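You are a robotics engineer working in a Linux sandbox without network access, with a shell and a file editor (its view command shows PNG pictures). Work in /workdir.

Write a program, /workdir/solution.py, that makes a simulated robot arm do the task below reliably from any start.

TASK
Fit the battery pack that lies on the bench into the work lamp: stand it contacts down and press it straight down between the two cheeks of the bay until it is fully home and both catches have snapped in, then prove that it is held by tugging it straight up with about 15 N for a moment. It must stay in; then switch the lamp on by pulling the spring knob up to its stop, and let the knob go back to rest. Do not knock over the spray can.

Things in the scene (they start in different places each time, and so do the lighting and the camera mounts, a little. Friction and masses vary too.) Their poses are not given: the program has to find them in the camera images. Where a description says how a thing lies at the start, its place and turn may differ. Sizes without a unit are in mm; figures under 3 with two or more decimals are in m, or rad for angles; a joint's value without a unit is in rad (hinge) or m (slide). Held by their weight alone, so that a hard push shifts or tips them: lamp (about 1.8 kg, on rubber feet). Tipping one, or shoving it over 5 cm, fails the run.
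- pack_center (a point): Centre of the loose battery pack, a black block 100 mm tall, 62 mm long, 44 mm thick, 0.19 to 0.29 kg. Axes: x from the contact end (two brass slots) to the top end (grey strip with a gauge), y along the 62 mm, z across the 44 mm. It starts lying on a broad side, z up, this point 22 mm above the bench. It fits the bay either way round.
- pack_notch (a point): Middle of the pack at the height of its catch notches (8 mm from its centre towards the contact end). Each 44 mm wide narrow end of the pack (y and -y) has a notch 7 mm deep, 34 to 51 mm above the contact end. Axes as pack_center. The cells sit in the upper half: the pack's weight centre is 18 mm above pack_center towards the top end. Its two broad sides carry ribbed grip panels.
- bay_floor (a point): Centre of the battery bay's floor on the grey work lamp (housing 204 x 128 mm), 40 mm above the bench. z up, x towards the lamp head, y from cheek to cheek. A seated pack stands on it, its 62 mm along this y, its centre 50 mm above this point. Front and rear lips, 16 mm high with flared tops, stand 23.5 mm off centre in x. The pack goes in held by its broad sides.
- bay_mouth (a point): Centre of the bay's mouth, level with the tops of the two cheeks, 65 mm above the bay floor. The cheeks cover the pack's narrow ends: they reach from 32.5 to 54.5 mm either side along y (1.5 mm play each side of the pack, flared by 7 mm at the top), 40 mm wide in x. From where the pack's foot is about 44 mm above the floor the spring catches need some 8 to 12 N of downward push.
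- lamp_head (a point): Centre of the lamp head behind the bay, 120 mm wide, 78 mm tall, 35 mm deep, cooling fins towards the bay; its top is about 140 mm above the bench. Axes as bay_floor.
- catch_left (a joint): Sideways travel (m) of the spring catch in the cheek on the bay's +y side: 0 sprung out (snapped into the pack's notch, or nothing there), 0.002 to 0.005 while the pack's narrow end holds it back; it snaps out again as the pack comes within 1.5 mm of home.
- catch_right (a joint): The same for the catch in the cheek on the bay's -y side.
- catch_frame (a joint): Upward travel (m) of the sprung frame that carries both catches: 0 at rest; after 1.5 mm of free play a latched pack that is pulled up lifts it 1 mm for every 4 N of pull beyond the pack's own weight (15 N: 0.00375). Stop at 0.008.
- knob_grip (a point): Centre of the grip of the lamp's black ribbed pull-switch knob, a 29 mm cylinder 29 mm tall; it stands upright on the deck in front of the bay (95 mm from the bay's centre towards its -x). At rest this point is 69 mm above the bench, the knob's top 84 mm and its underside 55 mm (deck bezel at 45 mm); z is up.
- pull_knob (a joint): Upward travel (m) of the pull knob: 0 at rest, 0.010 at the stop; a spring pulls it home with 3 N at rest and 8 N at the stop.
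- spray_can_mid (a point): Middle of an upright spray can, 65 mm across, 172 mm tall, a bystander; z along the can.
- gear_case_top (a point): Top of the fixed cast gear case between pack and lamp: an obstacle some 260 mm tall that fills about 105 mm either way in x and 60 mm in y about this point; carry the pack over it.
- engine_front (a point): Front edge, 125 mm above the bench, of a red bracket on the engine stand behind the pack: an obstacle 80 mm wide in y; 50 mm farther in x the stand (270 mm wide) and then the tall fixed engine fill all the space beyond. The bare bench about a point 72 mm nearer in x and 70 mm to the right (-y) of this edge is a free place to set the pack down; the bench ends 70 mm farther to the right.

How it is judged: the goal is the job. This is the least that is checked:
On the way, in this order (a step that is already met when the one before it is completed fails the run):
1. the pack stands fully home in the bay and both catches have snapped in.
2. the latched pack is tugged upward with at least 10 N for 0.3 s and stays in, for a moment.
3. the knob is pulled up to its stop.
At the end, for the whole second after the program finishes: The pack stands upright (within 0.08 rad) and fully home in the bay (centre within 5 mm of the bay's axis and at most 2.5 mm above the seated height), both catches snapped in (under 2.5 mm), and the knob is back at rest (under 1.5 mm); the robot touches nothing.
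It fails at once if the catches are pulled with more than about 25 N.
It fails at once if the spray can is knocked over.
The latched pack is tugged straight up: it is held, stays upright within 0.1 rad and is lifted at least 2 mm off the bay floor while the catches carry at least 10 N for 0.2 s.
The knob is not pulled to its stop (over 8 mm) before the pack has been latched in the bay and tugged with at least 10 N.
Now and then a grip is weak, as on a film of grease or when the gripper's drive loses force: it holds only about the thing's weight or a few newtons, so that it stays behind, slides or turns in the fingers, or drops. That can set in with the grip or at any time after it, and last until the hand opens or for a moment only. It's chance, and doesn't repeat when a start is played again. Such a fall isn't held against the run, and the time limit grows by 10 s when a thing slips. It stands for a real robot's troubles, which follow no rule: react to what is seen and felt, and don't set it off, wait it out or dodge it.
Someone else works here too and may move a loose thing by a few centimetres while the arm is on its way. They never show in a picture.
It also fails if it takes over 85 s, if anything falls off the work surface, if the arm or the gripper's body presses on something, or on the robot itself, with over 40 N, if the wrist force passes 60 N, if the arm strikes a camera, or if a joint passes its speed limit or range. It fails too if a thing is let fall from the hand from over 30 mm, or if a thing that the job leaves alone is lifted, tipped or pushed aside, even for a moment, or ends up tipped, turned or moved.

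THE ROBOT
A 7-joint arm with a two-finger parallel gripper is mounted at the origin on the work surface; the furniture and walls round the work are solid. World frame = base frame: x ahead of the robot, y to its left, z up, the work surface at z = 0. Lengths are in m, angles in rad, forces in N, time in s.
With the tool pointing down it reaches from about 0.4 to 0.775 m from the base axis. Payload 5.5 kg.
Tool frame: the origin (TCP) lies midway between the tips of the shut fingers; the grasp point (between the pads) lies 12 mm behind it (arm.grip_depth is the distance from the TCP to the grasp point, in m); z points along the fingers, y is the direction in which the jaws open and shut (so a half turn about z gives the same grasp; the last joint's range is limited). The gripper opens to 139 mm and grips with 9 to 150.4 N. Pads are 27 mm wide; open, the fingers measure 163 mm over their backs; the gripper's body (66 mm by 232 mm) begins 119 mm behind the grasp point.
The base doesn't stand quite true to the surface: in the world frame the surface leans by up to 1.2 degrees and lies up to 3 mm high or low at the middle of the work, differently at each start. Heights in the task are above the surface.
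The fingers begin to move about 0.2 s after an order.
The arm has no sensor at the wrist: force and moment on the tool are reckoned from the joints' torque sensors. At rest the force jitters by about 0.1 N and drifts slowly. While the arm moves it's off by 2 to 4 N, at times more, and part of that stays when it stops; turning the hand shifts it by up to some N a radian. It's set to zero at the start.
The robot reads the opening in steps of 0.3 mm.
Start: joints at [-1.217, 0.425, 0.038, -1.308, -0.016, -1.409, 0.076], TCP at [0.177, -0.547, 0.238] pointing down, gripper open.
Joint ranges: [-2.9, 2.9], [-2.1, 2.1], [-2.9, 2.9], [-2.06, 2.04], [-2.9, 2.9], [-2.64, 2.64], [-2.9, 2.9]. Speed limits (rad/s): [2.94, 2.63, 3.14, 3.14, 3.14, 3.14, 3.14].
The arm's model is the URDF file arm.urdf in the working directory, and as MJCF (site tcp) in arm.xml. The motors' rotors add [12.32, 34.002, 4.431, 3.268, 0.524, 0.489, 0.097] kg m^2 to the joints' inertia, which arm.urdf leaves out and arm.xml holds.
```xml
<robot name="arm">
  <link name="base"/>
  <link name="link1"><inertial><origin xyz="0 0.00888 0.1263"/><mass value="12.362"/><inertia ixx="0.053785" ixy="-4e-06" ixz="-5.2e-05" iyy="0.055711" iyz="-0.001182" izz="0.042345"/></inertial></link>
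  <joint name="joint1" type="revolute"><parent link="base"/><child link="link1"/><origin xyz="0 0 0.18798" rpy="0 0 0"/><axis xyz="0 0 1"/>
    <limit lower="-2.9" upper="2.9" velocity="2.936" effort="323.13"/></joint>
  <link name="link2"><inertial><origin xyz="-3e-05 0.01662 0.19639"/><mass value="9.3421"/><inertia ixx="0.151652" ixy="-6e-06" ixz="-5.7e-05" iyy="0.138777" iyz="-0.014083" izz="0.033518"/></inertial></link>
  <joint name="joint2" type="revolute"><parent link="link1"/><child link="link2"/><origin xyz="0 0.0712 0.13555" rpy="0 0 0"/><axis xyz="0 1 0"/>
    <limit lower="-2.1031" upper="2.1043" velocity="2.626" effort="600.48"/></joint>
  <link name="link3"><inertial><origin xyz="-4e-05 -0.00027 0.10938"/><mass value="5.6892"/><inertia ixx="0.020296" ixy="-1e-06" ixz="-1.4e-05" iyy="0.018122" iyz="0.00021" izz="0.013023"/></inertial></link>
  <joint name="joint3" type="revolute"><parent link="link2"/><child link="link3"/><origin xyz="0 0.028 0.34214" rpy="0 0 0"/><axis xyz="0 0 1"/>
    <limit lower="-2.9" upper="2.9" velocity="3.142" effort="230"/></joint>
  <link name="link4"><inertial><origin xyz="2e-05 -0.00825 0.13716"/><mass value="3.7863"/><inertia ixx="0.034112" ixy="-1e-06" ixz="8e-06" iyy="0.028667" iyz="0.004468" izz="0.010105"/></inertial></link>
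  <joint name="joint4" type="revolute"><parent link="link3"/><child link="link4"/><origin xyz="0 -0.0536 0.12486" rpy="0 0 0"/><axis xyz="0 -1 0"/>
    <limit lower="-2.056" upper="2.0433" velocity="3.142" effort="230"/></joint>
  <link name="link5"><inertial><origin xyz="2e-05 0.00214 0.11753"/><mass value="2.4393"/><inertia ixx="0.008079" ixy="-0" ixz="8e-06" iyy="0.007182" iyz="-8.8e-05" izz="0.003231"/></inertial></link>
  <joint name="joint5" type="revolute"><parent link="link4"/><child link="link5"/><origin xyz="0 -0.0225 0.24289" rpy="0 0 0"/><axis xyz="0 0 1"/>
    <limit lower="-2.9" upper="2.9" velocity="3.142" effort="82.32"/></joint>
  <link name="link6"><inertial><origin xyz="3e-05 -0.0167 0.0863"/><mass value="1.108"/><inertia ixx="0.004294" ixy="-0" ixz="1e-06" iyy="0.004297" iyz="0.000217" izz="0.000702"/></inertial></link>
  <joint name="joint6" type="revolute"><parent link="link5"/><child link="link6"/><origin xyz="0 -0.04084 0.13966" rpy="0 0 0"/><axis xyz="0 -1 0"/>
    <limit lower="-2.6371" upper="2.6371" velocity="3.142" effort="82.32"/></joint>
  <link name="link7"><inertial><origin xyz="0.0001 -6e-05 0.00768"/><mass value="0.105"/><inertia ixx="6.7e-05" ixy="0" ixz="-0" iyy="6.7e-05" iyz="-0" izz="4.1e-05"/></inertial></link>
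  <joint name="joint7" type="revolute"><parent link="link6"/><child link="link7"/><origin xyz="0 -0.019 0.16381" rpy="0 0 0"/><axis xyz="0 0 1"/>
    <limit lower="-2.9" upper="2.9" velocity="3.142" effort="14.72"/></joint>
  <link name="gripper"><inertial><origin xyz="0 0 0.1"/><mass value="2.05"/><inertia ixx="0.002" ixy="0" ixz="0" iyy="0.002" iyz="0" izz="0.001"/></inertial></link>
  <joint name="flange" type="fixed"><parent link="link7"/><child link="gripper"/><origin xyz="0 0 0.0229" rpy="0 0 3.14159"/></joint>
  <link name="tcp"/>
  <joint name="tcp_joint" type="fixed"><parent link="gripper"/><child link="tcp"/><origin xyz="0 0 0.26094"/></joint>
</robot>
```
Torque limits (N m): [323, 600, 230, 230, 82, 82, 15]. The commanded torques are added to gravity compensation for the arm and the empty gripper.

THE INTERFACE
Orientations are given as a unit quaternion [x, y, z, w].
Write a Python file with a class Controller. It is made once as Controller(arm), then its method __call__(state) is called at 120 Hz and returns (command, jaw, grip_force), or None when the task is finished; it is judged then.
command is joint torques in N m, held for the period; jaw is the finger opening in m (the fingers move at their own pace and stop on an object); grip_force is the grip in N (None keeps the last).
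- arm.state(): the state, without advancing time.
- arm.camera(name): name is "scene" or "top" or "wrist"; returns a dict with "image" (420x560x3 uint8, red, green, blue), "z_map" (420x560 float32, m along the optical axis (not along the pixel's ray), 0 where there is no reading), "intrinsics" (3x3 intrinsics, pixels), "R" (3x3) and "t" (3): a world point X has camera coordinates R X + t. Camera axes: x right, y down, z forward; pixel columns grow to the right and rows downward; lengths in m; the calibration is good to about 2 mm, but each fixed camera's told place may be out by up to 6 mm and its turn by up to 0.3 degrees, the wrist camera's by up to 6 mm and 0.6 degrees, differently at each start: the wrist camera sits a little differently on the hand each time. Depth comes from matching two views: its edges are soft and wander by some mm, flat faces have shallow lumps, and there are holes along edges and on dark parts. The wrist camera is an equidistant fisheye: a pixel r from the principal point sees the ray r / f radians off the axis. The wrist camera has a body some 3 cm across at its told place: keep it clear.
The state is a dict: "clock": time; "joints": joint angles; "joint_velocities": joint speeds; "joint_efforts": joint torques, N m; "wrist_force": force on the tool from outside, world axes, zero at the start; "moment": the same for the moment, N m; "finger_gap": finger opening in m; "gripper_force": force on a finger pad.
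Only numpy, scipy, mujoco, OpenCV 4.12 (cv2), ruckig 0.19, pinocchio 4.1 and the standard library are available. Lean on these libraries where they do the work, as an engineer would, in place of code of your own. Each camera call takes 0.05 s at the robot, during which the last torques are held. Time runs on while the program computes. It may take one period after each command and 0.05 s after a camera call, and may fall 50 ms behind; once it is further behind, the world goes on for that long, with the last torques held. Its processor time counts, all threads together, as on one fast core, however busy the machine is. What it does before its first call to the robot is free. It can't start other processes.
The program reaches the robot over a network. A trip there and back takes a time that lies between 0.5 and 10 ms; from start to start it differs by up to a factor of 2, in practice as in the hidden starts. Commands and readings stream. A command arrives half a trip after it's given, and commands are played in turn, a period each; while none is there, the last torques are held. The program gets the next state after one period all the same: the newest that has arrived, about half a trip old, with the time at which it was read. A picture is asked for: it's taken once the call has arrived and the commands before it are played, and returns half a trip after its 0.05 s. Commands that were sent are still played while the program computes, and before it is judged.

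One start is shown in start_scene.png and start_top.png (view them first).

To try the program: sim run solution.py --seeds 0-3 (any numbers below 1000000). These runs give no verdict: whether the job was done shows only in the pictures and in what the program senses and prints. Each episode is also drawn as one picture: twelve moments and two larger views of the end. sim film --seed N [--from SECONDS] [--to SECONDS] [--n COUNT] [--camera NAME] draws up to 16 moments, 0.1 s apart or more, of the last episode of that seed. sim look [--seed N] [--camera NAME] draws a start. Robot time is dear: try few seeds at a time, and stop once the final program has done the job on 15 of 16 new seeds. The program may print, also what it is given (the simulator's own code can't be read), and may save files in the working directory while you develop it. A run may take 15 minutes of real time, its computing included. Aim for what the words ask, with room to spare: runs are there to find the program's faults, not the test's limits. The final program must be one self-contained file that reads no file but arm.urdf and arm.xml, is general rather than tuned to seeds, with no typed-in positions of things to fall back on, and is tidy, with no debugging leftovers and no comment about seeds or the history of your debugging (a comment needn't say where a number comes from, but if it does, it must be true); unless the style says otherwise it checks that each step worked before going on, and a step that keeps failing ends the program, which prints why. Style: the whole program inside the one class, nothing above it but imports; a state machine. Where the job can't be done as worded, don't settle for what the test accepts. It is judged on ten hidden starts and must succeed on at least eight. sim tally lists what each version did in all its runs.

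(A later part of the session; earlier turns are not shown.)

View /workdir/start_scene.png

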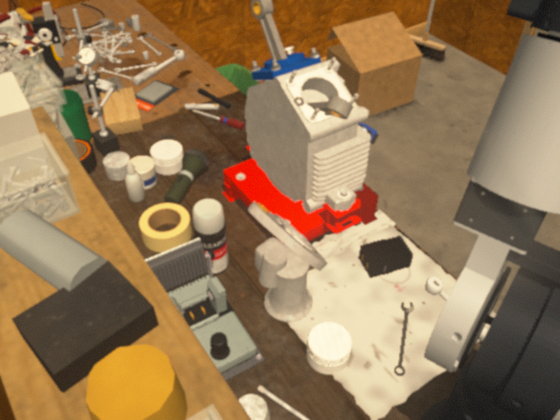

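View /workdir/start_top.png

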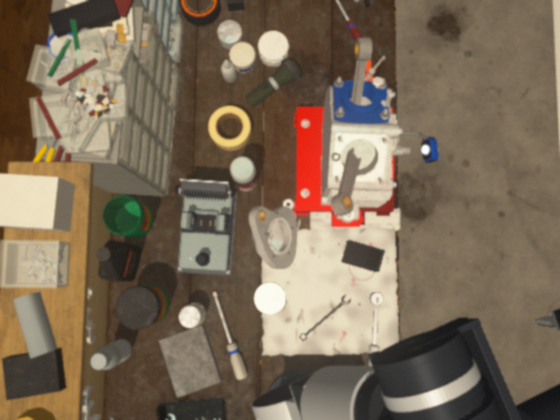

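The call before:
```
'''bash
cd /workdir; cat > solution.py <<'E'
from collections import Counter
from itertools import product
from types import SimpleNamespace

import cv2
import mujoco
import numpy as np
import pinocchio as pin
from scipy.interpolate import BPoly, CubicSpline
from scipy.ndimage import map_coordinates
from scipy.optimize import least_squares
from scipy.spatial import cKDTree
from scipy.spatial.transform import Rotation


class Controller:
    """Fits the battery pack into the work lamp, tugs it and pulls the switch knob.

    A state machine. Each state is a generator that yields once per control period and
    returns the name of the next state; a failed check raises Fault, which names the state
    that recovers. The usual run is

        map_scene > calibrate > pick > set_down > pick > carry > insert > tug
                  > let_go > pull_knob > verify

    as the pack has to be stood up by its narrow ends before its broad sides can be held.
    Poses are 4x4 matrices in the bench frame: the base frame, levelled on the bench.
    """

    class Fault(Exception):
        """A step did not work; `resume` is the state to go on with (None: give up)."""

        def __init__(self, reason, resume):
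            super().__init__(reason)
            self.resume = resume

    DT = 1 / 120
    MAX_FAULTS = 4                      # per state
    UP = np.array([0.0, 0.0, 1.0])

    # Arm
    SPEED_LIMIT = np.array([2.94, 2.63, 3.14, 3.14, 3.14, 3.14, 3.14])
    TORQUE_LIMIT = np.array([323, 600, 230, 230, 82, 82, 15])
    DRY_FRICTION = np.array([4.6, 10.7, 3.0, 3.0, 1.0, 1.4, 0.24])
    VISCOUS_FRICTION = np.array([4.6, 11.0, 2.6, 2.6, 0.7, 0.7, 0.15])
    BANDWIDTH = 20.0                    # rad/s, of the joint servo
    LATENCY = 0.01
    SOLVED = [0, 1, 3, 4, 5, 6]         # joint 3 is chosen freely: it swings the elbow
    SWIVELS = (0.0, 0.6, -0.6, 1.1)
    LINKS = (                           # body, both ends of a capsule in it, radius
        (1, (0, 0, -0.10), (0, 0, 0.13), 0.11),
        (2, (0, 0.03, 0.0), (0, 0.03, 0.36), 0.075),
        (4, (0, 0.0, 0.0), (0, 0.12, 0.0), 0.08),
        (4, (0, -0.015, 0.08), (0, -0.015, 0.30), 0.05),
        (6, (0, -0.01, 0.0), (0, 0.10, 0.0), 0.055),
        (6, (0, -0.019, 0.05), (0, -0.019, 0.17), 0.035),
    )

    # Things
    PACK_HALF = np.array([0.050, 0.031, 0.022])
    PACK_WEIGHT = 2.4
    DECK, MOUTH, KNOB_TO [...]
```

            return "carry" if self.fit_for_bay() else "set_down"
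        yield from self.release(0.010)
        upright = self.nearest_upright(self.pack)
        upright[:3, 3] = self.pack[:3, 3]
        targets = [upright @ self.grasp_pose(2, 0.0, 0.022, flip) for flip in (1, -1)]
        yield from self.line(min(targets, key=lambda t: self.difference(t, self.tool())[1]))
        yield from self.close(self.width, "inspect_pack")
        yield from self.take_hold(self.width)
        return "insert"

    def tug(self):
        """Pulls the pack up against its catches."""
        up = self.lamp[:3, 2]
        lift, force = yield from self.press(up, self.TUG_FORCE, 0.008, dwell=0.7, give=True)
        print(f"Tug: {force:.1f} N at {lift * 1e3:.1f} mm")
        yield from self.press(-up, 2.0, lift, dwell=0.05)
        slipped = yield from self.check_hold()
        if force < 0.8 * self.TUG_FORCE:
            raise self.Fault("the fingers slid" if slipped else "the catches did not hold", "regrip")
        return "let_go"

    def let_go(self):
        yield from self.release()
        yield from self.withdraw()
        return "pull_knob"

    def pull_knob(self):
        """Pulls the knob to its stop and eases it back."""
        yield from self.withdraw()
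        yield from self.park()
        self.build_field(with_pack=True)
        self.jaw = 0.055
        yield from self.move(self.plan_knob())
        view = yield from self.picture("wrist")
        knob = self.find_knob(view, self.knob)
        if knob is None or np.linalg.norm(knob - self.knob) > 0.008:
            self.add_obstacles(view)
            self.measure_lamp(view)
            raise self.Fault("the knob is not where it was", "pull_knob")
        self.knob = knob
        up = self.lamp[:3, 2]
        target = self.tool()
        target[:3, 3] = knob - up * (self.KNOB_TOP - self.KNOB_GRIP + self.arm.grip_depth - 0.002)
        yield from self.line(self.pose(0.04 * up) @ target)
        yield from self.line(target, limit=12.0, speed=0.08)
        yield from self.zero_force()
        yield from self.close(0.029, "pull_knob")

        lift, force = yield from self.press(up, self.KNOB_FORCE, 0.013, rush=0.007, dwell=0.3, give=True)
        print(f"Knob: {force:.1f} N at {lift * 1e3:.1f} mm")
        yield from self.press(-up, 1.0, lift, rush=lift - 0.002, dwell=0.05, give=True)
        yield from self.open(0.055)
        if lift < 0.009 or force < 0.85 * self.KNOB_FORCE:
            raise self.Fault("the knob's stop was not felt", "pull_knob")
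        return "verify"

    def verify(self):
        """Backs off and checks that the pack is home and the knob at rest."""
        yield from self.withdraw()
        view = yield from self.picture("wrist")
        knob = self.find_knob(view, self.knob)
        self.pack, quality = self.fit_resting_pack(view, self.pack)
        if knob is None or abs(knob[2] - self.knob[2]) > 0.003:
            raise self.Fault("the knob is not seen at rest", "pull_knob")
        if quality < 0.5 or abs(self.pack[2, 3] - knob[2] - (self.DECK + 0.050 - self.KNOB_TOP)) > 0.003:
            raise self.Fault("the pack is not seen home in the bay", "inspect_pack")
        return "done"

    # ------------------------------------------------------------------ the pack in the hand

    def open(self, gap):
        self.jaw = gap
        for _ in range(180):
            yield
            if self.state["finger_gap"] > gap - 0.003:
                return
        raise self.Fault("the gripper does not open", None)

    def close(self, width, resume):
        gap, self.jaw, gaps = self.jaw, 0.0, []
        while len(gaps) < 45 or (np.ptp(gaps[-10:]) > 0.0005 and len(gaps) < 200):
            yield
            gaps.append(self.state["finger_gap"])
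        if abs(gaps[-1] - width) > 0.004 or self.state["gripper_force"] < 0.5 * self.GRIP:
            reason = f"bad grip: {gaps[-1] * 1e3:.0f} mm, {self.state['gripper_force']:.0f} N"
            yield from self.open(gap)
            raise self.Fault(reason, resume)

    def take_hold(self, width):
        """Notes how the pack sits in the hand, and how the camera sees it there."""
        view = yield from self.picture("wrist")
        held = np.linalg.inv(view.tool) @ self.pack
        axis = np.argmax(abs(held[1, :3]))      # the jaws have squared and centred the pack
        square = Rotation.align_vectors([0, np.sign(held[1, axis]), 0], held[:3, axis])[0]
        self.held = self.pose(held[:3, 3] * [1, 0, 1], square.as_matrix() @ held[:3, :3])
        self.width = width
        seen, quality = self.fit_held_pack(view, self.held)
        self.held_bias = np.eye(4)
        if quality > 0.6:
            shift, turn = self.difference(self.held, seen)
            if shift < 0.004 and turn < 0.06:
                self.held_bias = np.linalg.inv(seen) @ self.held
            else:
                self.held = seen

    def check_hold(self, view=None):
        """Looks at the held pack; returns whether it has slipped in the fingers."""
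        if view is None:
            view = yield from self.picture("wrist")
        self.watch_grip()
        seen, quality = self.fit_held_pack(view, self.held)
        for turn, slide in product((0.0, 0.5, -0.5, 1.0, -1.0), (0.0, 0.025, -0.025)):
            if quality > 0.8:
                break
            guess = self.pose([0, 0, slide], pin.exp3(np.array([0, turn, 0]))) @ self.held
            seen, quality = max((seen, quality), self.fit_held_pack(view, guess), key=lambda f: f[1])
        if quality < 0.5:
            return False
        seen = seen @ self.held_bias
        shift, turn = self.difference(self.held, seen)
        if shift < 0.0025 and turn < 0.05:
            return False
        print(f"The pack slipped by {shift * 1e3:.0f} mm and {np.degrees(turn):.0f} degrees")
        self.held = seen
        return True

    def grip_lost(self):
        return self.held is not None and self.state["finger_gap"] < self.width - 0.008

    def watch_grip(self):
        if self.grip_lost():
            self.pack, self.held = self.tool() @ self.held, None
            self.pack[2, 3] = min(self.pack[2, 3], 0.05)
            raise self.Fault("the pack fell out of the fingers", "inspect_pack")

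    def release(self, play=0.024):
        self.pack, self.held = self.tool() @ self.held, None
        yield from self.open(self.width + play)

    def withdraw(self):
        """Draws the hand back out of whatever it is close to."""
        tool = self.tool()
        if self.held is not None:
            pack = tool @ self.held
            rise = self.MOUTH + 0.02 - self.lowest(pack) if self.in_bay(pack) else 0.0
            if rise > 0.005:
                yield from self.line(self.pose(rise * self.lamp[:3, 2]) @ tool, speed=0.06)
            return
        if tool[2, 3] > self.pack[2, 3] + 0.07:
            return
        for back in (0.11, 0.08, 0.05):
            target = tool @ self.pose([0, 0, -back])
            if self.line_path(self.q, target) is not None:
                yield from self.line(target)
                return

    def in_bay(self, pack=None):
        pack = np.linalg.inv(self.lamp) @ (self.pack if pack is None else pack)
        return pack[2, 0] > 0.9 and np.hypot(*pack[:2, 3]) < 0.025 and self.lowest(pack) < self.MOUTH

    def fit_for_bay(self):
        """Whether the pack is held by its broad sides, firmly and with the foot ahead."""
        point = np.linalg.inv(self.held) @ [0, 0, -self.arm.grip_depth, 1]
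        return (abs(self.held[1, 2]) > 0.9 and self.held[2, 0] < -0.96
                and -0.005 < point[0] < 0.048 and abs(point[1]) < 0.015)

    def foot_height(self):
        pack = np.linalg.inv(self.lamp) @ self.tool() @ self.held
        return pack[2, 3] - self.PACK_HALF[0] - self.DECK

    def lowest(self, pack):
        return pack[2, 3] - abs(pack[2, :3]) @ self.PACK_HALF

    def nearest_upright(self, pack):
        """The pose of a seated pack that is least turned from `pack`."""
        return min((self.seated(side) for side in (1, -1)), key=lambda s: self.difference(s, pack)[1])

    def seated(self, side):
        axes = self.axes(self.UP, np.array([0.0, side, 0.0]))
        return self.lamp @ self.pose([0, 0, self.DECK + self.PACK_HALF[0]], axes)

    # ------------------------------------------------------------------ planning

    def grasp_pose(self, axis, angle, offset, flip):
        """A tool pose in the pack's frame: jaws along `axis`, the hand `angle` off the top end."""
        along, jaws, across = np.eye(3)[[0, axis, 3 - axis]]
        approach = -np.cos(angle) * along - np.sin(angle) * across
        point = offset * along + 0.005 * np.sign(angle) * across
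        axes = self.axes(np.cross(flip * jaws, approach), flip * jaws)
        return self.pose(point + self.arm.grip_depth * approach, axes)

    def grasps(self, pack, axes, angles, offsets):
        """Yields the reachable grasps on the pack, best first."""
        found = []
        for axis, angle, offset, flip in product(axes, np.radians(angles), offsets, (1, -1)):
            pose = self.grasp_pose(axis, angle, offset, flip)
            tool, width = pack @ pose, 2 * self.PACK_HALF[axis]
            if tool[2, 2] > -0.3 or abs(tool[2, 1]) > 0.5:
                continue
            for play in (0.024, 0.012):
                room = self.hand_room([tool, tool @ self.pose([0, 0, -0.04])], width + play).min()
                if room > 0:
                    cost = (self.squeeze(room) + 30 * abs(offset - offsets[0]) + 40 * (0.024 - play)
                            + 0.6 * abs(abs(angle) - 0.9) + 0.5 * (pose[0, 0] > 0.1))
                    found.append(SimpleNamespace(pose=pose, width=width, gap=width + play, cost=cost))
        reachable = []
        for grasp in sorted(found, key=lambda g: g.cost):
            tool = pack @ grasp.pose
            way = self.best_way(tool, tool @ self.pose([0, 0, -0.10]), grasp.gap, self.q)
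            if way:
                grasp.q, grasp.q_before, grasp.cost = way.q, way.q_before, grasp.cost + way.cost
                reachable.append(grasp)
            if len(reachable) == 10:
                yield from sorted(reachable, key=lambda g: g.cost)
                reachable = []
        yield from sorted(reachable, key=lambda g: g.cost)

    def plan_pick(self):
        if self.pack[2, 0] > 0.9:
            for grasp in self.grasps(self.pack, [2], [0], [0.022]):
                return grasp
        for standing, angles in ((True, range(25, 95, 10)), (False, range(30, 170, 15))):
            angles = [sign * angle for angle in angles for sign in (1, -1)]
            for grasp in self.grasps(self.pack, [1, 2], angles, [0.018, 0.027, 0.035]):
                if self.plan_place(np.linalg.inv(grasp.pose), grasp.width, grasp.q, standing):
                    return grasp
        raise self.Fault("the pack cannot be reached where it lies", "inspect_pack")

    def plan_place(self, held, width, q_from, standing):
        """The best way to stand the pack on the free place, or to lay it there ready for that."""
        poses = []
        if standing:
            for yaw in np.radians(range(0, 360, 15)):
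                axes = self.axes(self.UP, np.array([np.cos(yaw), np.sin(yaw), 0]))
                pack = self.pose([*self.free_place, self.PACK_HALF[0]], axes)
                room = self.hand_room([pack @ self.grasp_pose(2, 0, 0.022, f) for f in (1, -1)], 0.07).max()
                if room > 0:
                    poses.append((pack, self.squeeze(room)))
        else:
            for roll in np.radians(range(0, 360, 90)):
                axes = self.axes(np.array([0.0, -1, 0]), np.array([np.cos(roll), 0, np.sin(roll)]))
                poses.append((self.pose([*self.free_place, abs(axes[2]) @ self.PACK_HALF], axes), 0.0))
        ways = []
        for pack, cost in poses:
            tool = pack @ np.linalg.inv(held)
            room = self.hand_room([tool, tool @ self.pose([0, 0, -0.08])], width + 0.024).min()
            if room > 0 and abs(tool[2, 1]) < 0.5:
                way = self.best_way(tool, self.pose(0.025 * self.UP) @ tool, width + 0.024, q_from)
                if way:
                    way.cost += cost + self.squeeze(room)
                    ways.append(way)
        return min(ways, key=lambda w: w.cost, default=None)

    def plan_hover(self):
        """Where to hold the pack just over the bay's mouth so that it can go straight in."""
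        ways = []
        for side in (1, -1):
            tool = self.seated(side) @ np.linalg.inv(self.held)
            hover = self.pose((self.MOUTH - self.DECK + 0.022) * self.lamp[:3, 2]) @ tool
            way = self.best_way(tool, hover, self.width, self.q)
            if way:
                room = self.hand_room([tool, hover, self.beside(hover)], self.width).min()
                ways.append(SimpleNamespace(pose=hover, q=way.q_before, cost=way.cost + self.squeeze(room)))
        if not ways:
            raise self.Fault("the bay cannot be reached", None)
        return min(ways, key=lambda w: w.cost)

    def beside(self, hover):
        """A pose near `hover` from which the camera sees past the pack into the bay."""
        return self.pose(0.045 * self.UP) @ hover @ self.pose([-0.045, 0, 0])

    def plan_knob(self):
        up, ways = self.lamp[:3, 2], []
        point = self.knob - up * (self.KNOB_TOP - self.KNOB_GRIP + self.arm.grip_depth)
        for yaw in np.radians(range(0, 360, 30)):
            tool = self.pose(point, self.lamp[:3, :3] @ self.downward(yaw))
            room = self.hand_room([tool], 0.06).min()
            way = self.best_way(tool, self.pose(0.11 * up) @ tool, 0.06, self.q)
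            if way and room > -0.004:
                ways.append((way.cost + self.squeeze(room), way.q_before))
        if not ways:
            raise self.Fault("the knob cannot be reached", None)
        return min(ways, key=lambda w: w[0])[1]

    def viewpoint(self, point, height, yaws, lean=0.0):
        """Joint angles from which the wrist camera has `point` in clear view."""
        self.build_field()
        views = []
        inward = -np.r_[point[:2], 0] / np.hypot(*point[:2])
        for rise in (0.0, 0.06, 0.12, 0.18):
            for yaw, shift in product(yaws, (0.0, 0.04)):
                axes = self.downward(yaw) @ pin.exp3(np.array([0, -lean, 0]))
                tool = self.pose(point + shift * inward, axes) @ self.pose([-0.025, 0, -height - rise])
                room = self.hand_room([tool], self.jaw).min()
                way = self.best_way(tool, tool, self.jaw, self.q) if room > 0.005 else None
                if way:
                    views.append((way.cost + self.squeeze(room) + 5 * shift, way.q))
            if views:
                return min(views, key=lambda v: v[0])[1]
        raise self.Fault("no viewpoint can be reached", None)

    def best_way(self, tool, before, gap, q_from):
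        """The best arm posture for `tool` that can be reached in a line from `before`."""
        wrist = tool[:3, 3] - 0.45 * tool[:3, 2]
        heading, best = np.arctan2(wrist[1], wrist[0]), None
        for swivel in self.SWIVELS:
            q = self.solve(tool, np.array([heading - 0.7 * swivel, 0.35, swivel, -1.5, 0, -1.3, 0]))
            q_before = None if q is None else self.solve(before, q)
            if q_before is None or abs(q_before - q).max() > 1.0:
                continue
            room = self.arm_room([q, q_before], gap).min()
            slack = min(self.slack(q), self.slack(q_before))
            cost = (1.5 * self.squeeze(room) + 4 * max(0.0, 0.2 - slack) + 0.2 * abs(swivel)
                    + 0.25 * np.linalg.norm(q_before - q_from))
            if room > 0 and (best is None or cost < best.cost):
                best = SimpleNamespace(q=q, q_before=q_before, cost=cost)
        return best

    @staticmethod
    def squeeze(room):
        """The cost of having less than 3 cm to spare."""
        return 2 * max(0.0, 1 - room / 0.03) ** 2

    def route(self, goal):
        """The shortest of many random smooth curves in joint space that touches nothing."""
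        ends = np.array([self.q, goal])
        steps = np.linspace(0, 1, 30)
        lifts = [np.linalg.pinv(self.kinematics(q)[1])[:, :3] for q in ends]
        curves = []
        for k in range(300):
            share = self.rng.uniform(0, 1 / 3) if k else 1 / 3
            push = self.rng.uniform([-0.6, -0.6, 0], [0.3, 0.3, 1], (2, 3)) * self.rng.uniform(0, 0.7) * (k > 0)
            inner = [ends[i] + share * (ends[1 - i] - ends[i]) + lifts[i] @ push[i] for i in (0, 1)]
            curves.append(np.array([ends[0], *inner, ends[1]]))
        curves.sort(key=lambda c: np.linalg.norm(np.diff(c, axis=0), axis=1).sum())
        gap = max(self.jaw, self.state["finger_gap"])
        for curve in curves:
            path = BPoly(curve[:, None], [0, 1])(steps)
            if self.slack(path) < 0.02:
                continue
            tools = np.array([self.tool(q) for q in path])
            run = np.r_[0, np.cumsum(np.linalg.norm(np.diff(tools[:, :3, 3], axis=0), axis=1))]

            def clear(room):        # close quarters at either end may be left gradually
                return (room >= np.minimum(0.015, np.minimum(
                    room[0] + 0.1 * run, room[-1] + 0.1 * (run[-1] - run)) - 0.003)).all()

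            if clear(self.hand_room(tools, gap, self.held)) and clear(self.arm_room(path, gap)):
                return path
        raise self.Fault("no free path", None)

    # ------------------------------------------------------------------ clearance

    def build_shapes(self):
        """Points that stand for the robot's parts and for the pack's and the lamp's shapes."""
        def shell(low, high, counts):
            index = np.array(list(product(*map(range, counts))))
            index = index[((index == 0) | (index == np.array(counts) - 1)).any(1)]
            return low + index / (np.array(counts) - 1) * np.subtract(high, low)

        self.finger = shell([-0.0135, 0, -0.12], [0.0135, 0.012, 0], (3, 2, 11))
        self.palm = np.vstack([shell([-0.033, -0.116, -0.256], [0.033, 0.116, -0.125], (4, 11, 6)),
                               shell([0.05, -0.025, -0.26], [0.085, 0.01, -0.225], (2, 2, 2))])
        self.pack_shell = shell(-self.PACK_HALF, self.PACK_HALF, (6, 4, 3))
        self.pack_corners = shell(-self.PACK_HALF, self.PACK_HALF, (2, 2, 2))
        balls = [(body, centre, radius) for body, a, b, radius in self.LINKS for centre in np.linspace(a, b, 6)]
        self.ball_body, self.ball_centre, self.ball_radius = map(np.array, zip(*balls))

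        grid = np.mgrid[-0.146:0.1:0.008, -0.084:0.085:0.008].reshape(2, -1).T
        heights = np.full(len(grid), np.nan)
        for x0, x1, y0, y1, height in self.LAMP_BLOCKS:
            heights[((grid >= [x0, y0]) & (grid <= [x1, y1])).all(1)] = height
        self.lamp_shape = np.c_[grid, heights][~np.isnan(heights)]

    def build_field(self, with_pack=False):
        """Distance to the obstacles, each taken as solid down to the bench."""
        points = self.obstacles
        if with_pack:
            points = np.vstack([points, self.apply(self.pack, self.pack_shell)])
        else:
            points = points[self.box_distance(points, self.pack) > 0.008]
        shape = np.round((self.HIGH - self.LOW) / self.CELL).astype(int) + 1
        cells = np.round((points - self.LOW) / self.CELL).astype(int)
        top = np.zeros(shape[:2], int)
        np.maximum.at(top, tuple(cells[:, :2].T), cells[:, 2])
        flat = np.array([cv2.distanceTransform((top < max(k, 1)).astype(np.uint8), cv2.DIST_L2, 5)
                         for k in range(shape[2])]).clip(0, self.FAR / self.CELL) ** 2
        squared = flat.copy()
        for k in range(1, round(self.FAR / self.CELL)):
            np.minimum(squared[k:], flat[:-k] + k * k, out=squared[k:])
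        self.field = np.sqrt(squared) * self.CELL

    def distance(self, points):
        cells = np.moveaxis((points - self.LOW) / self.CELL, -1, 0)
        return map_coordinates(self.field, cells[[2, 0, 1]], order=1, mode="nearest")

    def hand_room(self, tools, gap, held=None):
        """Room to spare around the hand, and the pack in it, at each tool pose."""
        finger = self.finger + [0, gap / 2, 0]
        parts = [(finger, 0.003), (finger * [1, -1, 1], 0.003), (self.palm, 0.012)]
        if held is not None:
            parts.append((self.apply(held, self.pack_shell), 0.006))
        margin = np.concatenate([np.full(len(part), m) for part, m in parts])
        tools = np.asarray(tools)
        points = np.vstack([part for part, _ in parts]) @ tools[:, :3, :3].transpose(0, 2, 1) + tools[:, None, :3, 3]
        above_bench = 8 * (points[..., 2] - margin)     # the bench is known best: little room will do
        return np.minimum(self.distance(points) - margin, above_bench).min(1)

    def balls(self, q):
        self.tool(q)
        axes = self.data.xmat[self.ball_body].reshape(-1, 3, 3)
        return self.data.xpos[self.ball_body] + np.einsum("nij,nj->ni", axes, self.ball_centre)

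    def arm_room(self, path, gap):
        """Room to spare between the arm and the scene, and between the arm and its own hand."""
        centres = np.array([self.balls(q) for q in path])
        tools = np.array([self.tool(q) for q in path])
        moving, inner = self.ball_body >= 4, self.ball_body <= 4
        scene = np.minimum(self.distance(centres), centres[..., 2]) - self.ball_radius
        local = (centres[:, inner] - tools[:, None, :3, 3]) @ tools[:, :3, :3]
        outside = np.maximum(abs(local - [0.02, 0, -0.11]) - [0.06, 0.116, 0.15], 0)
        own = np.linalg.norm(outside, axis=-1) - self.ball_radius[inner]
        return np.minimum(scene[:, moving].min(1), own.min(1)) - 0.01

    # ------------------------------------------------------------------ vision

    def picture(self, name):
        yield from self.park()
        shot = self.arm.camera(name)
        intrinsics, depth = shot["intrinsics"], np.asarray(shot["z_map"], np.float32)
        if name not in self.rays:
            rows, columns = np.indices(depth.shape)
            plane = (np.dstack([columns, rows]) - intrinsics[:2, 2]) / intrinsics[0, 0]
            if name == "wrist":
                angle = np.linalg.norm(plane, axis=2, keepdims=True) + 1e-9
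                plane *= np.tan(angle) / angle
            self.rays[name] = np.dstack([plane, np.ones_like(depth)]).astype(np.float32)
        depth = np.where(depth > 0, depth, cv2.medianBlur(depth, 3))
        view = SimpleNamespace(
            name=name, image=shot["image"], grey=cv2.cvtColor(shot["image"], cv2.COLOR_RGB2GRAY),
            depth=depth, rays=self.rays[name], focal=intrinsics[0, 0], centre=intrinsics[:2, 2],
            told=np.linalg.inv(self.pose(shot["t"], shot["R"])), q=np.array(self.state["joints"]),
            step=cv2.morphologyEx(depth, cv2.MORPH_GRADIENT, np.ones((3, 3))))
        self.place_view(view)

        if name == "wrist":
            x, y, z = self.apply(np.linalg.inv(view.tool), view.points).transpose(2, 0, 1)
            beyond = abs(y) - self.state["finger_gap"] / 2
            robot = (z < -0.1) | ((abs(x) < 0.022) & (z < 0.008) & (beyond > 0.002) & (beyond < 0.025))
            view.robot = self.grow(robot & (depth > 0), 3)
        else:
            coarse = view.points[::4, ::4]
            near = cKDTree(self.balls(view.q)).query(coarse, distance_upper_bound=0.14)[0] < 0.14
            near |= np.linalg.norm(coarse - self.apply(view.tool, np.array([0, 0, -0.13])), axis=2) < 0.19
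            view.robot = self.grow(np.kron(near & (coarse[..., 2] > 0.1), np.ones((4, 4))), 8)
        view.valid = (depth > 0) & ~view.robot
        return view

    def place_view(self, view):
        """Puts a view's points in the bench frame, by the newest calibration."""
        view.tool = self.tool(view.q)
        view.pose = self.base @ view.told @ self.nudge(self.mount_error * (view.name == "wrist"))
        view.points = cv2.transform(view.rays * view.depth[..., None], view.pose[:3])

    def project(self, view, points):
        """Pixel positions and depths of points in a wrist view."""
        local = self.apply(np.linalg.inv(view.pose), points)
        radius = np.hypot(local[:, 0], local[:, 1]) + 1e-9
        scale = view.focal * np.arctan2(radius, local[:, 2]) / radius
        return local[:, :2] * scale[:, None] + view.centre, local[:, 2]

    def in_space(self, points):
        return ((points > self.LOW - [0, 0, 0.03]) & (points < self.HIGH)).all(-1)

    def refine_mount(self, view):
        """Finds the mounting error that makes landmarks agree between the wrist views."""
        even = view.valid & ~self.grow(view.step > 0.008, 2) & self.in_space(view.points)
        keys, descriptors = self.sift.detectAndCompute(view.grey, even.astype(np.uint8))
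        if len(keys) < 8:
            return
        pixels = (np.array([key.pt for key in keys]) - 0.25).astype(np.float32)[None]
        local = cv2.remap(view.rays * cv2.blur(view.depth, (5, 5))[..., None], pixels, None, cv2.INTER_LINEAR)[0]
        for told, old_local, old_descriptors in self.landmarks:
            pairs = cv2.BFMatcher(crossCheck=True).match(old_descriptors, descriptors)
            old, new = old_local[[p.queryIdx for p in pairs]], local[[p.trainIdx for p in pairs]]
            close = np.linalg.norm(self.apply(told, old) - self.apply(view.told, new), axis=1) < 0.025
            self.matches.append((told, old[close], view.told, new[close]))
        self.landmarks.append((view.told, local, descriptors))

        def residuals(error):
            mount = self.nudge(error)
            gaps = [(self.apply(a @ mount, p) - self.apply(b @ mount, r)).ravel() for a, p, b, r in self.matches]
            return np.concatenate([*gaps, error * [0.25, 0.25, 0.25, 0.17, 0.17, 0.17]])

        self.mount_error = least_squares(residuals, self.mount_error, loss="cauchy", f_scale=0.001,
                                         x_scale=0.005, max_nfev=30).x

    def level(self, views):
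        """Fits the bench's plane and makes it z = 0."""
        for view in views:
            self.place_view(view)
        points = np.vstack([v.points[::3, ::3][v.valid[::3, ::3]] for v in views])
        points = self.apply(np.linalg.inv(self.base), points[self.in_space(points)])
        design, plane = np.c_[points[:, :2], np.ones(len(points))], np.zeros(3)
        for band in (0.02, 0.01, 0.006, 0.004, 0.003):
            on = abs(design @ plane - points[:, 2]) < band
            plane = np.linalg.lstsq(design[on], points[on, 2], rcond=None)[0]
        lean = Rotation.align_vectors(self.UP, [-plane[0], -plane[1], 1])[0]
        self.base = self.pose([0, 0, -plane[2]], lean.as_matrix())
        self.model.body_pos[1] = self.apply(self.base, self.first_link)
        self.model.body_quat[1] = np.roll(lean.as_quat(), 1)
        for view in views:
            self.place_view(view)

    def add_obstacles(self, view):
        """Adds what a view shows to the map, and drops what it sees through."""
        keep, floor = view.valid & (view.step < 0.04), 0.02
        if view.name == "wrist":
            pixels, depths = self.project(view, self.obstacles)
            free = cv2.erode(np.where(view.valid, view.depth, 0), np.ones((3, 3)))
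            free = map_coordinates(free, pixels.T[::-1], order=0)
            self.obstacles = self.obstacles[(depths < 0.05) | (depths > free - 0.008)]
            keep, floor = view.valid & (view.step < 0.012), 0.01
        points = view.points[keep]
        points = points[self.in_space(points) & (points[:, 2] > floor)]
        if self.held is not None:
            points = points[self.box_distance(points, view.tool @ self.held) > 0.04]
        points = np.vstack([points, self.obstacles])
        cells = np.round(points / 0.003).astype(np.int64) @ [1, 1 << 12, 1 << 24]
        self.obstacles = points[np.unique(cells, return_index=True)[1]]

    def height_map(self, view):
        """Heights and shades on a grid over the mapped space (NaN where nothing is seen)."""
        cell = 0.002 if view.name == "wrist" else 0.004
        keep = view.valid & self.in_space(view.points)
        points, shades = view.points[keep], view.grey[keep]
        order = np.argsort(points[:, 2])
        index = tuple(((points[order, :2] - self.LOW[:2]) / cell).astype(int).T)
        maps = np.full((2, *((self.HIGH - self.LOW)[:2] / cell + 1).astype(int)), np.nan, np.float32)
        maps[0][index], maps[1][index] = points[order, 2], shades[order]
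        return SimpleNamespace(height=maps[0], shade=maps[1], cell=cell)

    def sample(self, grid, poses, shape):
        """The heights under the points of `shape` for each pose (x, y, yaw)."""
        poses = poses.astype(np.float32)
        cos, sin = np.cos(poses[:, 2:]), np.sin(poses[:, 2:])
        x, y = shape[:, :2].T.astype(np.float32)
        rows = (poses[:, :1] + cos * x - sin * y - float(self.LOW[0])) / grid.cell
        columns = (poses[:, 1:2] + sin * x + cos * y - float(self.LOW[1])) / grid.cell
        return grid.height[rows.astype(int).clip(0, grid.height.shape[0] - 1),
                           columns.astype(int).clip(0, grid.height.shape[1] - 1)]

    def search(self, grid, where, yaws, score):
        """The pose (x, y, yaw) that scores best, from a coarse scan of the cells in `where`."""
        stride = round(0.008 / grid.cell)
        places = (np.argwhere(where[::stride, ::stride]) * stride + 0.5) * grid.cell + self.LOW[:2]
        if not len(places):
            return np.zeros(3), -1.0
        poses = np.c_[np.repeat(places, len(yaws), 0), np.tile(yaws, len(places))]
        around = np.array(list(product(range(-2, 3), repeat=3))) * [0.004, 0.004, 0.07]
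        best = poses[np.argmax(score(poses, 5))]
        for scale in (1, 0.5, 0.25):
            poses = best + scale * around
            scores = score(poses, 1)
            best = poses[np.argmax(scores)]
        return best, scores.max()

    def search_lamp(self, view):
        """Matches the lamp's relief, near its last pose if there is one."""
        grid = self.height_map(view)
        where, yaws = abs(grid.height - self.DECK) < 0.012, np.radians(range(0, 360, 12))
        if self.lamp is not None:
            cells = np.indices(where.shape).transpose(1, 2, 0) * grid.cell + self.LOW[:2]
            where = np.linalg.norm(cells - self.lamp[:2, 3], axis=2) < 0.08
            yaws = np.arctan2(self.lamp[1, 0], self.lamp[0, 0]) + np.radians(range(-24, 25, 8))

        def score(poses, stride):
            shape = self.lamp_shape[::stride]
            weight = np.where(shape[:, 2] > self.DECK, 3.0, 1.0)
            agree = 1 - np.minimum(abs(self.sample(grid, poses, shape) - shape[:, 2]) / 0.025, 1)
            return np.nan_to_num(agree, nan=0.45) @ weight / weight.sum()

        (x, y, yaw), best = self.search(grid, where, yaws, score)
        return self.pose([x, y, 0], pin.exp3(yaw * self.UP)) if best > 0.58 else None

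    def measure_lamp(self, view):
        """Updates lamp and knob from a wrist view; returns whether the bay's contacts were seen."""
        lamp = self.search_lamp(view)
        if lamp is None:
            return False
        self.lamp, self.knob = lamp, self.apply(lamp, np.array([self.KNOB_X, 0, self.KNOB_TOP]))
        x, y, z = self.apply(np.linalg.inv(lamp), view.points).transpose(2, 0, 1)
        deck = view.valid & (abs(x + 0.025) < 0.08) & (abs(y) < 0.055) & (abs(z - self.DECK) < 0.01)
        knob = self.find_knob(view, self.knob)
        if knob is None or deck.sum() < 500:
            return False
        self.knob = knob
        self.lamp[2, 3] = np.median(z[deck]) - self.DECK

        floor = view.valid & (abs(x) < 0.016) & (abs(y) < 0.022) & (abs(z - self.DECK) < 0.015)
        warmth = view.image[..., 0].astype(float) - view.image[..., 2]
        contacts = []
        for side in (y > 0, y < 0):
            if (floor & side).sum() < 100:
                return False
            brass = np.maximum(warmth[floor & side] - np.median(warmth[floor]) - 20, 0).clip(0, 20)
            if brass.sum() < 100:
                return False
            ray = view.pose[:3, :3] @ np.average(view.rays[floor & side], axis=0, weights=brass)
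            contacts.append(view.pose[:3, 3] + ray * (lamp[2, 3] + self.DECK + 0.003 - view.pose[2, 3]) / ray[2])
        if abs(np.linalg.norm(contacts[0] - contacts[1]) - 0.024) > 0.003:
            return False
        centre = np.mean(contacts, axis=0)[:2]
        yaw = np.arctan2(*(centre - knob[:2])[::-1])
        self.lamp = self.pose([*centre, lamp[2, 3]], pin.exp3(yaw * self.UP))
        return True

    def find_knob(self, view, guess):
        """The middle of the knob's top, if that is seen whole near `guess`."""
        points = view.points[view.valid & (abs(view.points[..., 2] - guess[2]) < 0.012)]
        for radius in (0.03, 0.022):
            disc = points[np.linalg.norm(points[:, :2] - guess[:2], axis=1) < radius]
            if len(disc) < 150:
                return None
            top = np.percentile(disc[:, 2], 70)
            disc = disc[disc[:, 2] > top - 0.004]
            guess = np.r_[disc[:, :2].mean(0), np.median(disc[:, 2])]
        spread = np.sqrt(np.linalg.eigvalsh(np.cov(disc[:, :2].T)))
        return guess if 0.005 < spread[0] and spread[1] < 0.009 else None

    def find_free_place(self, view):
        red, green, blue = view.image.astype(int).transpose(2, 0, 1)
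        bracket = (red > 2 * green + 20) & (red > 2 * blue + 20) & (abs(view.points[..., 2] - 0.125) < 0.008)
        points = view.points[bracket & view.valid]
        points = points[np.linalg.norm(points[:, :2] - self.pack[:2, 3], axis=1) < 0.2] if self.pack is not None else []
        if len(points) < 15:
            return None
        front = np.percentile(points[:, 0], 3)
        right = np.percentile(points[points[:, 0] < front + 0.03, 1], 2)
        return np.array([front, right + 0.04]) + self.FREE_PLACE

    def search_pack(self, view):
        """A rough pose of the pack: a dark, flat, raised rectangle the size of one of its faces."""
        grid = self.height_map(view)
        dark = grid.shade < 0.55 * np.nanpercentile(grid.shade, 95)
        found = []
        for up in range(3):
            long, short = (axis for axis in range(3) if axis != up)
            half, tall = self.PACK_HALF[[long, short]], 2 * self.PACK_HALF[up]
            spread = np.array(list(product(np.linspace(-1, 1, 9), np.linspace(-1, 1, 7))))
            face = spread * (half - 0.005)
            rim = spread[(abs(spread) == 1).any(1)] * (half + 0.009)

            def score(poses, stride):
                top = self.sample(grid, poses, np.zeros((1, 2)))
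                flat = 1 - np.minimum(abs(self.sample(grid, poses, face[::stride]) - top) / 0.02, 1)
                free = np.minimum(abs(top - self.sample(grid, poses, rim[::(stride + 1) // 2])) / 0.025, 1)
                return np.nan_to_num(flat, nan=0.3).mean(1) * np.nan_to_num(free, nan=0.7).mean(1)

            under = grid.height - tall      # it rests on the bench, on the lamp or in the bay
            where = dark & (under > -0.012) & (under < (0.1 if up == 0 else 0.06))
            (x, y, yaw), best = self.search(grid, where, np.radians(range(0, 180, 15)), score)
            axes = np.zeros((3, 3))
            axes[:, long], axes[:, short] = pin.exp3(yaw * self.UP).T[:2]
            axes[:, up] = self.UP
            axes[:, short] *= np.linalg.det(axes)
            heights = self.sample(grid, np.array([[x, y, yaw]]), face / 2)
            if best > 0.55:
                found.append((best, self.pose([x, y, np.nanmedian(heights) - tall / 2], axes)))
        return max(found, key=lambda f: f[0])[1] if found else None

    def recognise_pack(self, view):
        """Measures the pack in a wrist view, with which end is which; returns whether it could."""
        rough = self.search_pack(view)
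        if rough is None:
            return False
        pack, quality = self.fit_resting_pack(view, rough)
        if quality < 0.7:
            return False
        up = np.argmax(abs(pack[2, :3]))

        def colours(points):
            pixels = self.project(view, self.apply(pack, points.reshape(-1, 3)))[0].astype(np.float32)
            return cv2.remap(view.image, pixels.reshape(*points.shape[:2], 2), None, cv2.INTER_LINEAR).astype(float)

        if up == 0:     # brass slots on top mean that it is upside down
            face = colours(np.mgrid[0.05:0.05:1j, -0.024:0.024:49j, -0.015:0.015:31j][:, 0].transpose(1, 2, 0))
            warmth = face[..., 0] - face[..., 2]
            reverse = (warmth > np.median(warmth) + 35).mean() > 0.02
        else:           # a light line runs round the pack near the top end
            face = np.zeros((97, 15, 3))
            face[..., 0] = np.linspace(-0.048, 0.048, 97)[:, None]
            face[..., 3 - up] = np.linspace(-0.014, 0.014, 15)
            face[..., up] = self.PACK_HALF[up]
            profile = np.median(colours(face).mean(2), axis=1)
            ridge = profile[2:-2] - np.maximum(profile[:-4], profile[4:])
            reverse = ridge[:8].max() > ridge[-8:].max()
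        self.pack = pack @ np.diag([-1.0, -1, 1, 1]) if reverse else pack
        return True

    def fit_resting_pack(self, view, guess):
        pack, quality = self.fit_pack(view, guess, np.eye(3), [0, 1, 2, 3, 4, 5])
        up = np.argmax(abs(pack[2, :3]))
        if abs(pack[2, up]) > np.cos(0.06):
            lean = Rotation.align_vectors(self.UP * np.sign(pack[2, up]), pack[:3, up])[0]
            pack[:3, :3] = lean.as_matrix() @ pack[:3, :3]
            pack, quality = self.fit_pack(view, pack, np.eye(3), [0, 1, 2, 5])
        return pack, quality

    def fit_held_pack(self, view, held):
        pack, quality = self.fit_pack(view, view.tool @ held, view.tool[:3, :3], [0, 2, 4])
        return np.linalg.inv(view.tool) @ pack, quality

    def fit_pack(self, view, pack, axes, free):
        """Fits the pack's box to depth and outline, moving it only in the `free` ways along `axes`.

        Returns the pose and the share of the box's picture in which the depth agrees with it.
        """
        middle = self.project(view, pack[None, :3, 3])[0][0].astype(int)
        window = tuple(slice(max(c - 130, 0), max(c + 130, 1)) for c in middle[::-1])
        points, rays, valid, grey = (a[window] for a in (view.points, view.rays, view.valid, view.grey))
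        if valid.sum() < 500:
            return pack, 0.0
        hidden = self.grow(np.pad(view.robot[window][1:-1, 1:-1], 1, constant_values=True), 3)
        camera = np.linalg.inv(view.pose)

        def outside(pose, directions):
            corners = self.apply(camera @ pose, self.pack_corners)
            corners = corners[:, :2] / corners[:, 2:]
            hull = corners[cv2.convexHull(corners.astype(np.float32), returnPoints=False)[:, 0]]
            edges = np.roll(hull, -1, 0) - hull
            normals = edges[:, ::-1] * [1, -1] / np.linalg.norm(edges, axis=1, keepdims=True)
            return (directions[..., :2] @ normals.T - (hull * normals).sum(1)).max(-1) * (camera @ pose)[2, 3]

        for reach in (0.02, 0.01):
            near = valid & (self.box_distance(points, pack) < reach)
            core = near & (outside(pack, rays) < -0.003)
            if core.sum() < 100:
                return pack, 0.0
            mask = (near & (grey < 1.4 * np.median(grey[core]) + 30)).astype(np.uint8)
            mask = cv2.morphologyEx(mask, cv2.MORPH_CLOSE, np.ones((7, 7)))
            contours = cv2.findContours(mask, cv2.RETR_EXTERNAL, cv2.CHAIN_APPROX_NONE)[0]
            outline = max(contours, key=cv2.contourArea)[:, 0, ::-1]
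            edge = rays[tuple(outline[~hidden[tuple(outline.T)]][::2].T)]
            faces = points[(cv2.erode(mask, np.ones((7, 7))) > 0) & valid]
            faces = faces[::len(faces) // 300 + 1]

            def moved(change):
                full = np.zeros(6)
                full[free] = change
                return self.pose(pack[:3, 3] + axes @ full[:3], pin.exp3(axes @ full[3:] * 20) @ pack[:3, :3])

            def residuals(change):
                pose = moved(change)
                return np.r_[self.box_distance(faces, pose), outside(pose, edge), 0.1 * change]

            pack = moved(least_squares(residuals, np.zeros(len(free)), loss="cauchy", f_scale=0.001,
                                       x_scale=0.003, jac="2-point", max_nfev=20, xtol=1e-3).x)
        core = valid & (outside(pack, rays) < -0.003)
        agree = abs(self.box_distance(points[core], pack)) < 0.004
        return pack, agree.sum() / max(len(agree), 300)

    def box_distance(self, points, pack):
        excess = abs((points - pack[:3, 3]) @ pack[:3, :3]) - self.PACK_HALF
        return np.linalg.norm(np.maximum(excess, 0), axis=-1) + np.minimum(excess.max(-1), 0)

    @staticmethod
    def grow(mask, pixels):
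        return cv2.dilate(mask.astype(np.uint8), np.ones((2 * pixels + 1,) * 2)) > 0

    # ------------------------------------------------------------------ motion

    def torque(self):
        """Computed torque with friction and payload compensation."""
        q, qd = self.state["joints"], self.state["joint_velocities"]
        torque = np.zeros(7)
        if self.held is not None:
            torque += self.kinematics(q)[1][2] * self.PACK_WEIGHT
        if self.parked:
            return torque
        w = self.BANDWIDTH
        error = self.q - self.LATENCY * self.qd - q
        self.error_sum = np.clip(0.995 * self.error_sum + error * self.DT, -0.001, 0.001)
        self.data.qpos[:], self.data.qvel[:] = q, qd
        self.data.qacc[:] = (self.qdd + w * w * (error + 3 * self.error_sum)
                             + 1.7 * w * (self.qd - self.LATENCY * self.qdd - qd))
        mujoco.mj_inverse(self.model, self.data)
        sliding = (abs(self.qd) > 0.05) & (qd * self.qd > 0)
        self.friction += sliding * np.sign(qd) * error * self.DRY_FRICTION * 400 * self.DT
        self.friction = np.clip(self.friction, 0.5 * self.DRY_FRICTION, 1.6 * self.DRY_FRICTION)
        torque += self.data.qfrc_inverse + self.VISCOUS_FRICTION * self.qd
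        torque += 0.9 * self.friction * np.tanh((self.qd + 10 * error) / 0.004)
        return np.clip(torque, -0.9 * self.TORQUE_LIMIT, 0.9 * self.TORQUE_LIMIT)

    def park(self):
        """Settles and leaves the arm to its joints' friction, so that it stays put while the program computes."""
        if self.parked:
            return
        self.qd, self.qdd = np.zeros(7), np.zeros(7)
        for tick in range(60):
            yield
            if tick > 8 and abs(self.state["joint_velocities"]).max() < 0.008:
                break
        self.parked = True
        self.error_sum[:] = 0
        for _ in range(4):
            yield

    def zero_force(self):
        yield from self.park()
        readings = []
        for _ in range(12):
            yield
            readings.append(self.force.copy())
        self.tare = np.mean(readings, axis=0)

    def move(self, goal):
        yield from self.park()
        yield from self.follow(self.route(goal), 0.7, 20.0)

    def line(self, target, limit=20.0, speed=0.3):
        path = self.line_path(self.q, target)
        if path is None:
            raise self.Fault("a straight move is out of reach", None)
        yield from self.follow(path, speed, limit)

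    def line_path(self, q, target):
        start, path = self.tool(q), [q]
        turn = pin.log3(target[:3, :3] @ start[:3, :3].T)
        for share in np.linspace(0, 1, 7)[1:]:
            place = start[:3, 3] + share * (target[:3, 3] - start[:3, 3])
            path.append(self.solve(self.pose(place, pin.exp3(share * turn) @ start[:3, :3]), path[-1], 0.015))
            if path[-1] is None or abs(path[-1] - path[-2]).max() > 0.4:
                return None
        return np.array(path)

    def follow(self, path, speed, limit):
        """Runs along a joint path; brakes if the hand meets something or loses the pack."""
        phases = np.linspace(0, 1, 41)
        ease = phases ** 3 * (10 - 15 * phases + 6 * phases ** 2)
        knots = CubicSpline(np.linspace(0, 1, len(path)), path)(ease)
        curve = CubicSpline(phases, knots, bc_type="clamped")
        tip = CubicSpline(phases, [self.tool(q)[:3, 3] for q in knots], bc_type="clamped")
        duration = max(0.3, (abs(curve(phases, 1)) / (0.55 * self.SPEED_LIMIT)).max(),
                       np.sqrt(abs(curve(phases, 2)).max() / 5.0),
                       np.linalg.norm(tip(phases, 1), axis=1).max() / speed,
                       np.sqrt(np.linalg.norm(tip(phases, 2), axis=1).max() / 1.5))
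        phase, rate, usual, touched = 0.0, 1 / duration, self.force.copy(), False
        self.parked = False
        while phase < 1 and rate > 0:
            usual += (self.force - usual) * self.DT / 0.7
            touched |= np.linalg.norm(self.force - usual) > limit
            brake = 1 / duration / (0.08 if touched else 0.3) if touched or self.grip_lost() else 0.0
            rate = max(rate - brake * self.DT, 0.0)
            phase = min(phase + rate * self.DT, 1.0)
            self.q, self.qd = curve(phase), curve(phase, 1) * rate
            self.qdd = curve(phase, 2) * rate ** 2 - curve(phase, 1) * brake
            yield
        self.qd, self.qdd = np.zeros(7), np.zeros(7)
        self.watch_grip()
        if touched:
            passed = np.linalg.norm(tip(phases) - tip(phase), axis=1)
            back = phases[(phases < phase) & (passed > 0.02)].max(initial=0.0)
            yield from self.follow(curve(np.linspace(phase, back, 6)), 0.1, np.inf)
            raise self.Fault("the hand ran into something", self.after_bump())

    def after_bump(self):
        if self.held is not None:
            return "carry" if self.fit_for_bay() else "set_down"
        return "pull_knob" if self.in_bay() else "inspect_pack"

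    def press(self, direction, force, travel, rush=0.0, dwell=0.2, give=False):
        """Moves along `direction` until it has pushed with `force` for `dwell`, or for `travel` at most.

        The first `rush` of the way is taken faster; with `give` the hand yields to side forces.
        Returns the way gone and the force reached.
        """
        start = self.tool(self.state["joints"])[:3, 3]
        velocity, held_for, pushes = np.zeros(3), 0.0, []
        self.parked = False
        while held_for < dwell and len(pushes) * self.DT < 4 + travel / 0.015 and not self.grip_lost():
            felt = self.force - self.tare
            pushes.append(-felt @ direction)
            gone = (self.tool(self.state["joints"])[:3, 3] - start) @ direction
            if pushes[-1] > 0.9 * force:
                rush = min(rush, gone)
            speed = np.clip(0.0012 * (force - pushes[-1]), -0.01, 0.008)
            if gone < rush:
                speed = min(0.03, 0.008 + 5 * (rush - gone))
            wanted = min(speed, 10 * (travel - gone)) * direction
            if give:
                side = felt + pushes[-1] * direction
                wanted += 0.002 * side * max(0.0, 1 - 2.5 / (np.linalg.norm(side) + 1e-9))
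            velocity += np.clip(wanted - velocity, -0.5 * self.DT, 0.5 * self.DT)
            self.qd = np.zeros(7)
            self.qd[self.SOLVED] = np.linalg.solve(self.kinematics(self.q)[1][:, self.SOLVED], np.r_[velocity, 0, 0, 0])
            self.q = self.q + self.qd * self.DT
            if self.slack(self.q) < 0.01:
                raise self.Fault("a joint is at the end of its range", None)
            arrived = abs(pushes[-1] - force) < 0.6 + 0.04 * force or (gone > travel - 0.0003 and pushes[-1] < force)
            held_for += self.DT * arrived
            yield
        self.qd = np.zeros(7)
        self.watch_grip()
        return gone, np.mean(pushes[-round(dwell / self.DT):])

    # ------------------------------------------------------------------ kinematics

    def tool(self, q=None):
        self.data.qpos[:] = self.q if q is None else q
        mujoco.mj_kinematics(self.model, self.data)
        return self.pose(self.data.site_xpos[0], self.data.site_xmat[0].reshape(3, 3))

    def kinematics(self, q):
        tool, jacobian = self.tool(q), np.zeros((6, 7))
        mujoco.mj_comPos(self.model, self.data)
        mujoco.mj_jacSite(self.model, self.data, jacobian[:3], jacobian[3:], 0)
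        return tool, jacobian

    def solve(self, target, q, slack=0.05):
        """Joint angles near `q` for a tool pose, with joint 3 as it is; None if there are none."""
        q = q.copy()
        for _ in range(25):
            tool, jacobian = self.kinematics(q)
            error = np.concatenate([target[:3, 3] - tool[:3, 3], pin.log3(target[:3, :3] @ tool[:3, :3].T)])
            if abs(error).max() < 1e-5:
                q = (q + np.pi) % (2 * np.pi) - np.pi
                return q if self.slack(q) > slack and q[3] < -0.3 and q[5] < -0.2 else None
            jacobian = jacobian[:, self.SOLVED]
            step = jacobian.T @ np.linalg.solve(jacobian @ jacobian.T + 1e-5 * np.eye(6), error)
            q[self.SOLVED] += step * min(1.0, 0.6 / abs(step).max())
        return None

    def reach(self, target, q):
        q = self.solve(target, q)
        if q is None:
            raise self.Fault("a pose is out of reach", None)
        return q

    def slack(self, q):
        return min((q - self.model.jnt_range[:, 0]).min(), (self.model.jnt_range[:, 1] - q).min())

    @staticmethod
    def pose(position, rotation=None):
        matrix = np.eye(4)
        matrix[:3, 3] = position
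        if rotation is not None:
            matrix[:3, :3] = rotation
        return matrix

    def nudge(self, change):
        return self.pose(change[:3], pin.exp3(change[3:]))

    @staticmethod
    def axes(x, y):
        return np.column_stack([x, y, np.cross(x, y)])

    def downward(self, yaw):
        return pin.exp3(yaw * self.UP) @ np.diag([1.0, -1, -1])

    @staticmethod
    def apply(pose, points):
        return points @ pose[:3, :3].T + pose[:3, 3]

    @staticmethod
    def difference(a, b):
        """Distance and angle between two poses."""
        return np.linalg.norm(a[:3, 3] - b[:3, 3]), np.linalg.norm(pin.log3(a[:3, :3].T @ b[:3, :3]))
E
cat > off.py <<'E'
import numpy as np,pickle,time,cv2,sys
from solution import Controller
np.set_printoptions(linewidth=200,precision=4,suppress=True)
class Arm:
    grip_depth=.0115
    def __init__(s,st): s.st=st
    def state(s): return s.st
    def camera(s,n): return s.shot
def ex(g):
    try:
        while 1: next(g)
    except StopIteration as e: return e.value
def pic(c,shot,name,q=None,gap=.1387):
    c.arm.shot=shot;c.parked=True
    if q is not None: c.state=dict(c.state,joints=q,finger_gap=gap);c.q=q.copy()
    return ex(c.picture(name))
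def yaw(T): return np.degrees(np.arctan2(T[1,0],T[0,0])).round(1)
class tm:
    def __init__(s,n): s.n=n
    def __enter__(s): s.t=time.process_time()
    def __exit__(s,*a): print('   [%s %.0f ms]'%(s.n,(time.process_time()-s.t)*1e3))
E
cat > t3.py <<'E'
from off import *
for k in range(6):
    d=pickle.load(open(f'data/g{k}.pkl','rb'));c=Controller(Arm(d['state']));c.arm.shot=d['top']
    with tm('map'): ex(c.map_scene())
    print(c.pack[:3,3],yaw(c.pack),c.pack[2,:3],c.lamp[:3,3],yaw(c.lamp),c.free_place,len(c.obstacles))
log,pics=pickle.load(open('data/e6.pkl','rb'));c=Controller(Arm(log[0]));c.arm.shot=pics[0];ex(c.map_scene())
W=[p for p in pics if p['name']=='wrist'];gaps=[.1387,.1387,.06,0,.1387,.1387,.1387,.1387];V=[]
for p,g in zip(W,gaps):
    with tm('pic'): v=pic(c,p,'wrist',p['q'],g)
    with tm('mount'): c.refine_mount(v)
    V.append(v);print(c.mount_error)
c.level(V[1:3]);print(c.base)
for v in V: c.place_view(v)
for v in V[1:4]:
    with tm('obst'): c.add_obstacles(v)
    with tm('rec'): print(c.recognise_pack(v),c.pack[:3,3],yaw(c.pack),c.pack[2,:3],c.find_free_place(v),c.fit_resting_pack(v,c.pack)[1])
for v in V[4:]:
    with tm('lamp'): print(c.measure_lamp(v),c.lamp[:3,3],yaw(c.lamp),c.knob,np.linalg.norm((c.knob-c.lamp[:3,3])[:2]),c.search_lamp(v)[:3,3],yaw(c.search_lamp(v)))
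c.q=W[1]['q']
with tm('field'): c.build_field()
P0=c.pack.copy()
import pinocchio as pin
for pos in ([.415,-.12],[.39,-.12],[.39,-.18],[.435,-.18]):
  for y in (-95,-110,-130,-155,180,90,0):
    c.pack=c.pose([*pos,.022],pin.exp3(np.radians([0,0,y])));o=c.pack;c.pack=P0;c.build_field();c.pack=o
    t=time.process_time()
    try:
        g=c.plan_pick();t=time.process_time()-t;p=c.plan_place(np.linalg.inv(g.pose),g.width,g.q,True);T=c.pack@g.pose
        print(pos,y,'%.2fs tilt %.0f'%(t,np.degrees(np.arccos(-T[2,2]))),g.pose[:3,3],g.gap,'%.2f room %.3f'%(g.cost,c.hand_room([T],g.gap)[0]),g.q.round(2),p and (p.q.round(2),c.tool(p.q)[:3,2].round(2),round(p.cost,2)))
    except c.Fault as f: print(pos,y,f,time.process_time()-t)
E
OMP_NUM_THREADS=1 python t3.py
```

```text
   [map 1174 ms]
Traceback (most recent call last):
  File "/workdir/t3.py", line 4, in <module>
    with tm('map'): ex(c.map_scene())
                    ~~^^^^^^^^^^^^^^^
  File "/workdir/off.py", line 11, in ex
    while 1: next(g)
             ~~~~^^^
  File "/workdir/solution.py", line 148, in map_scene
    raise self.Fault("lamp, pack or engine bracket not seen from above", "map_scene")
solution.Controller.Fault: lamp, pack or engine bracket not seen from above
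```

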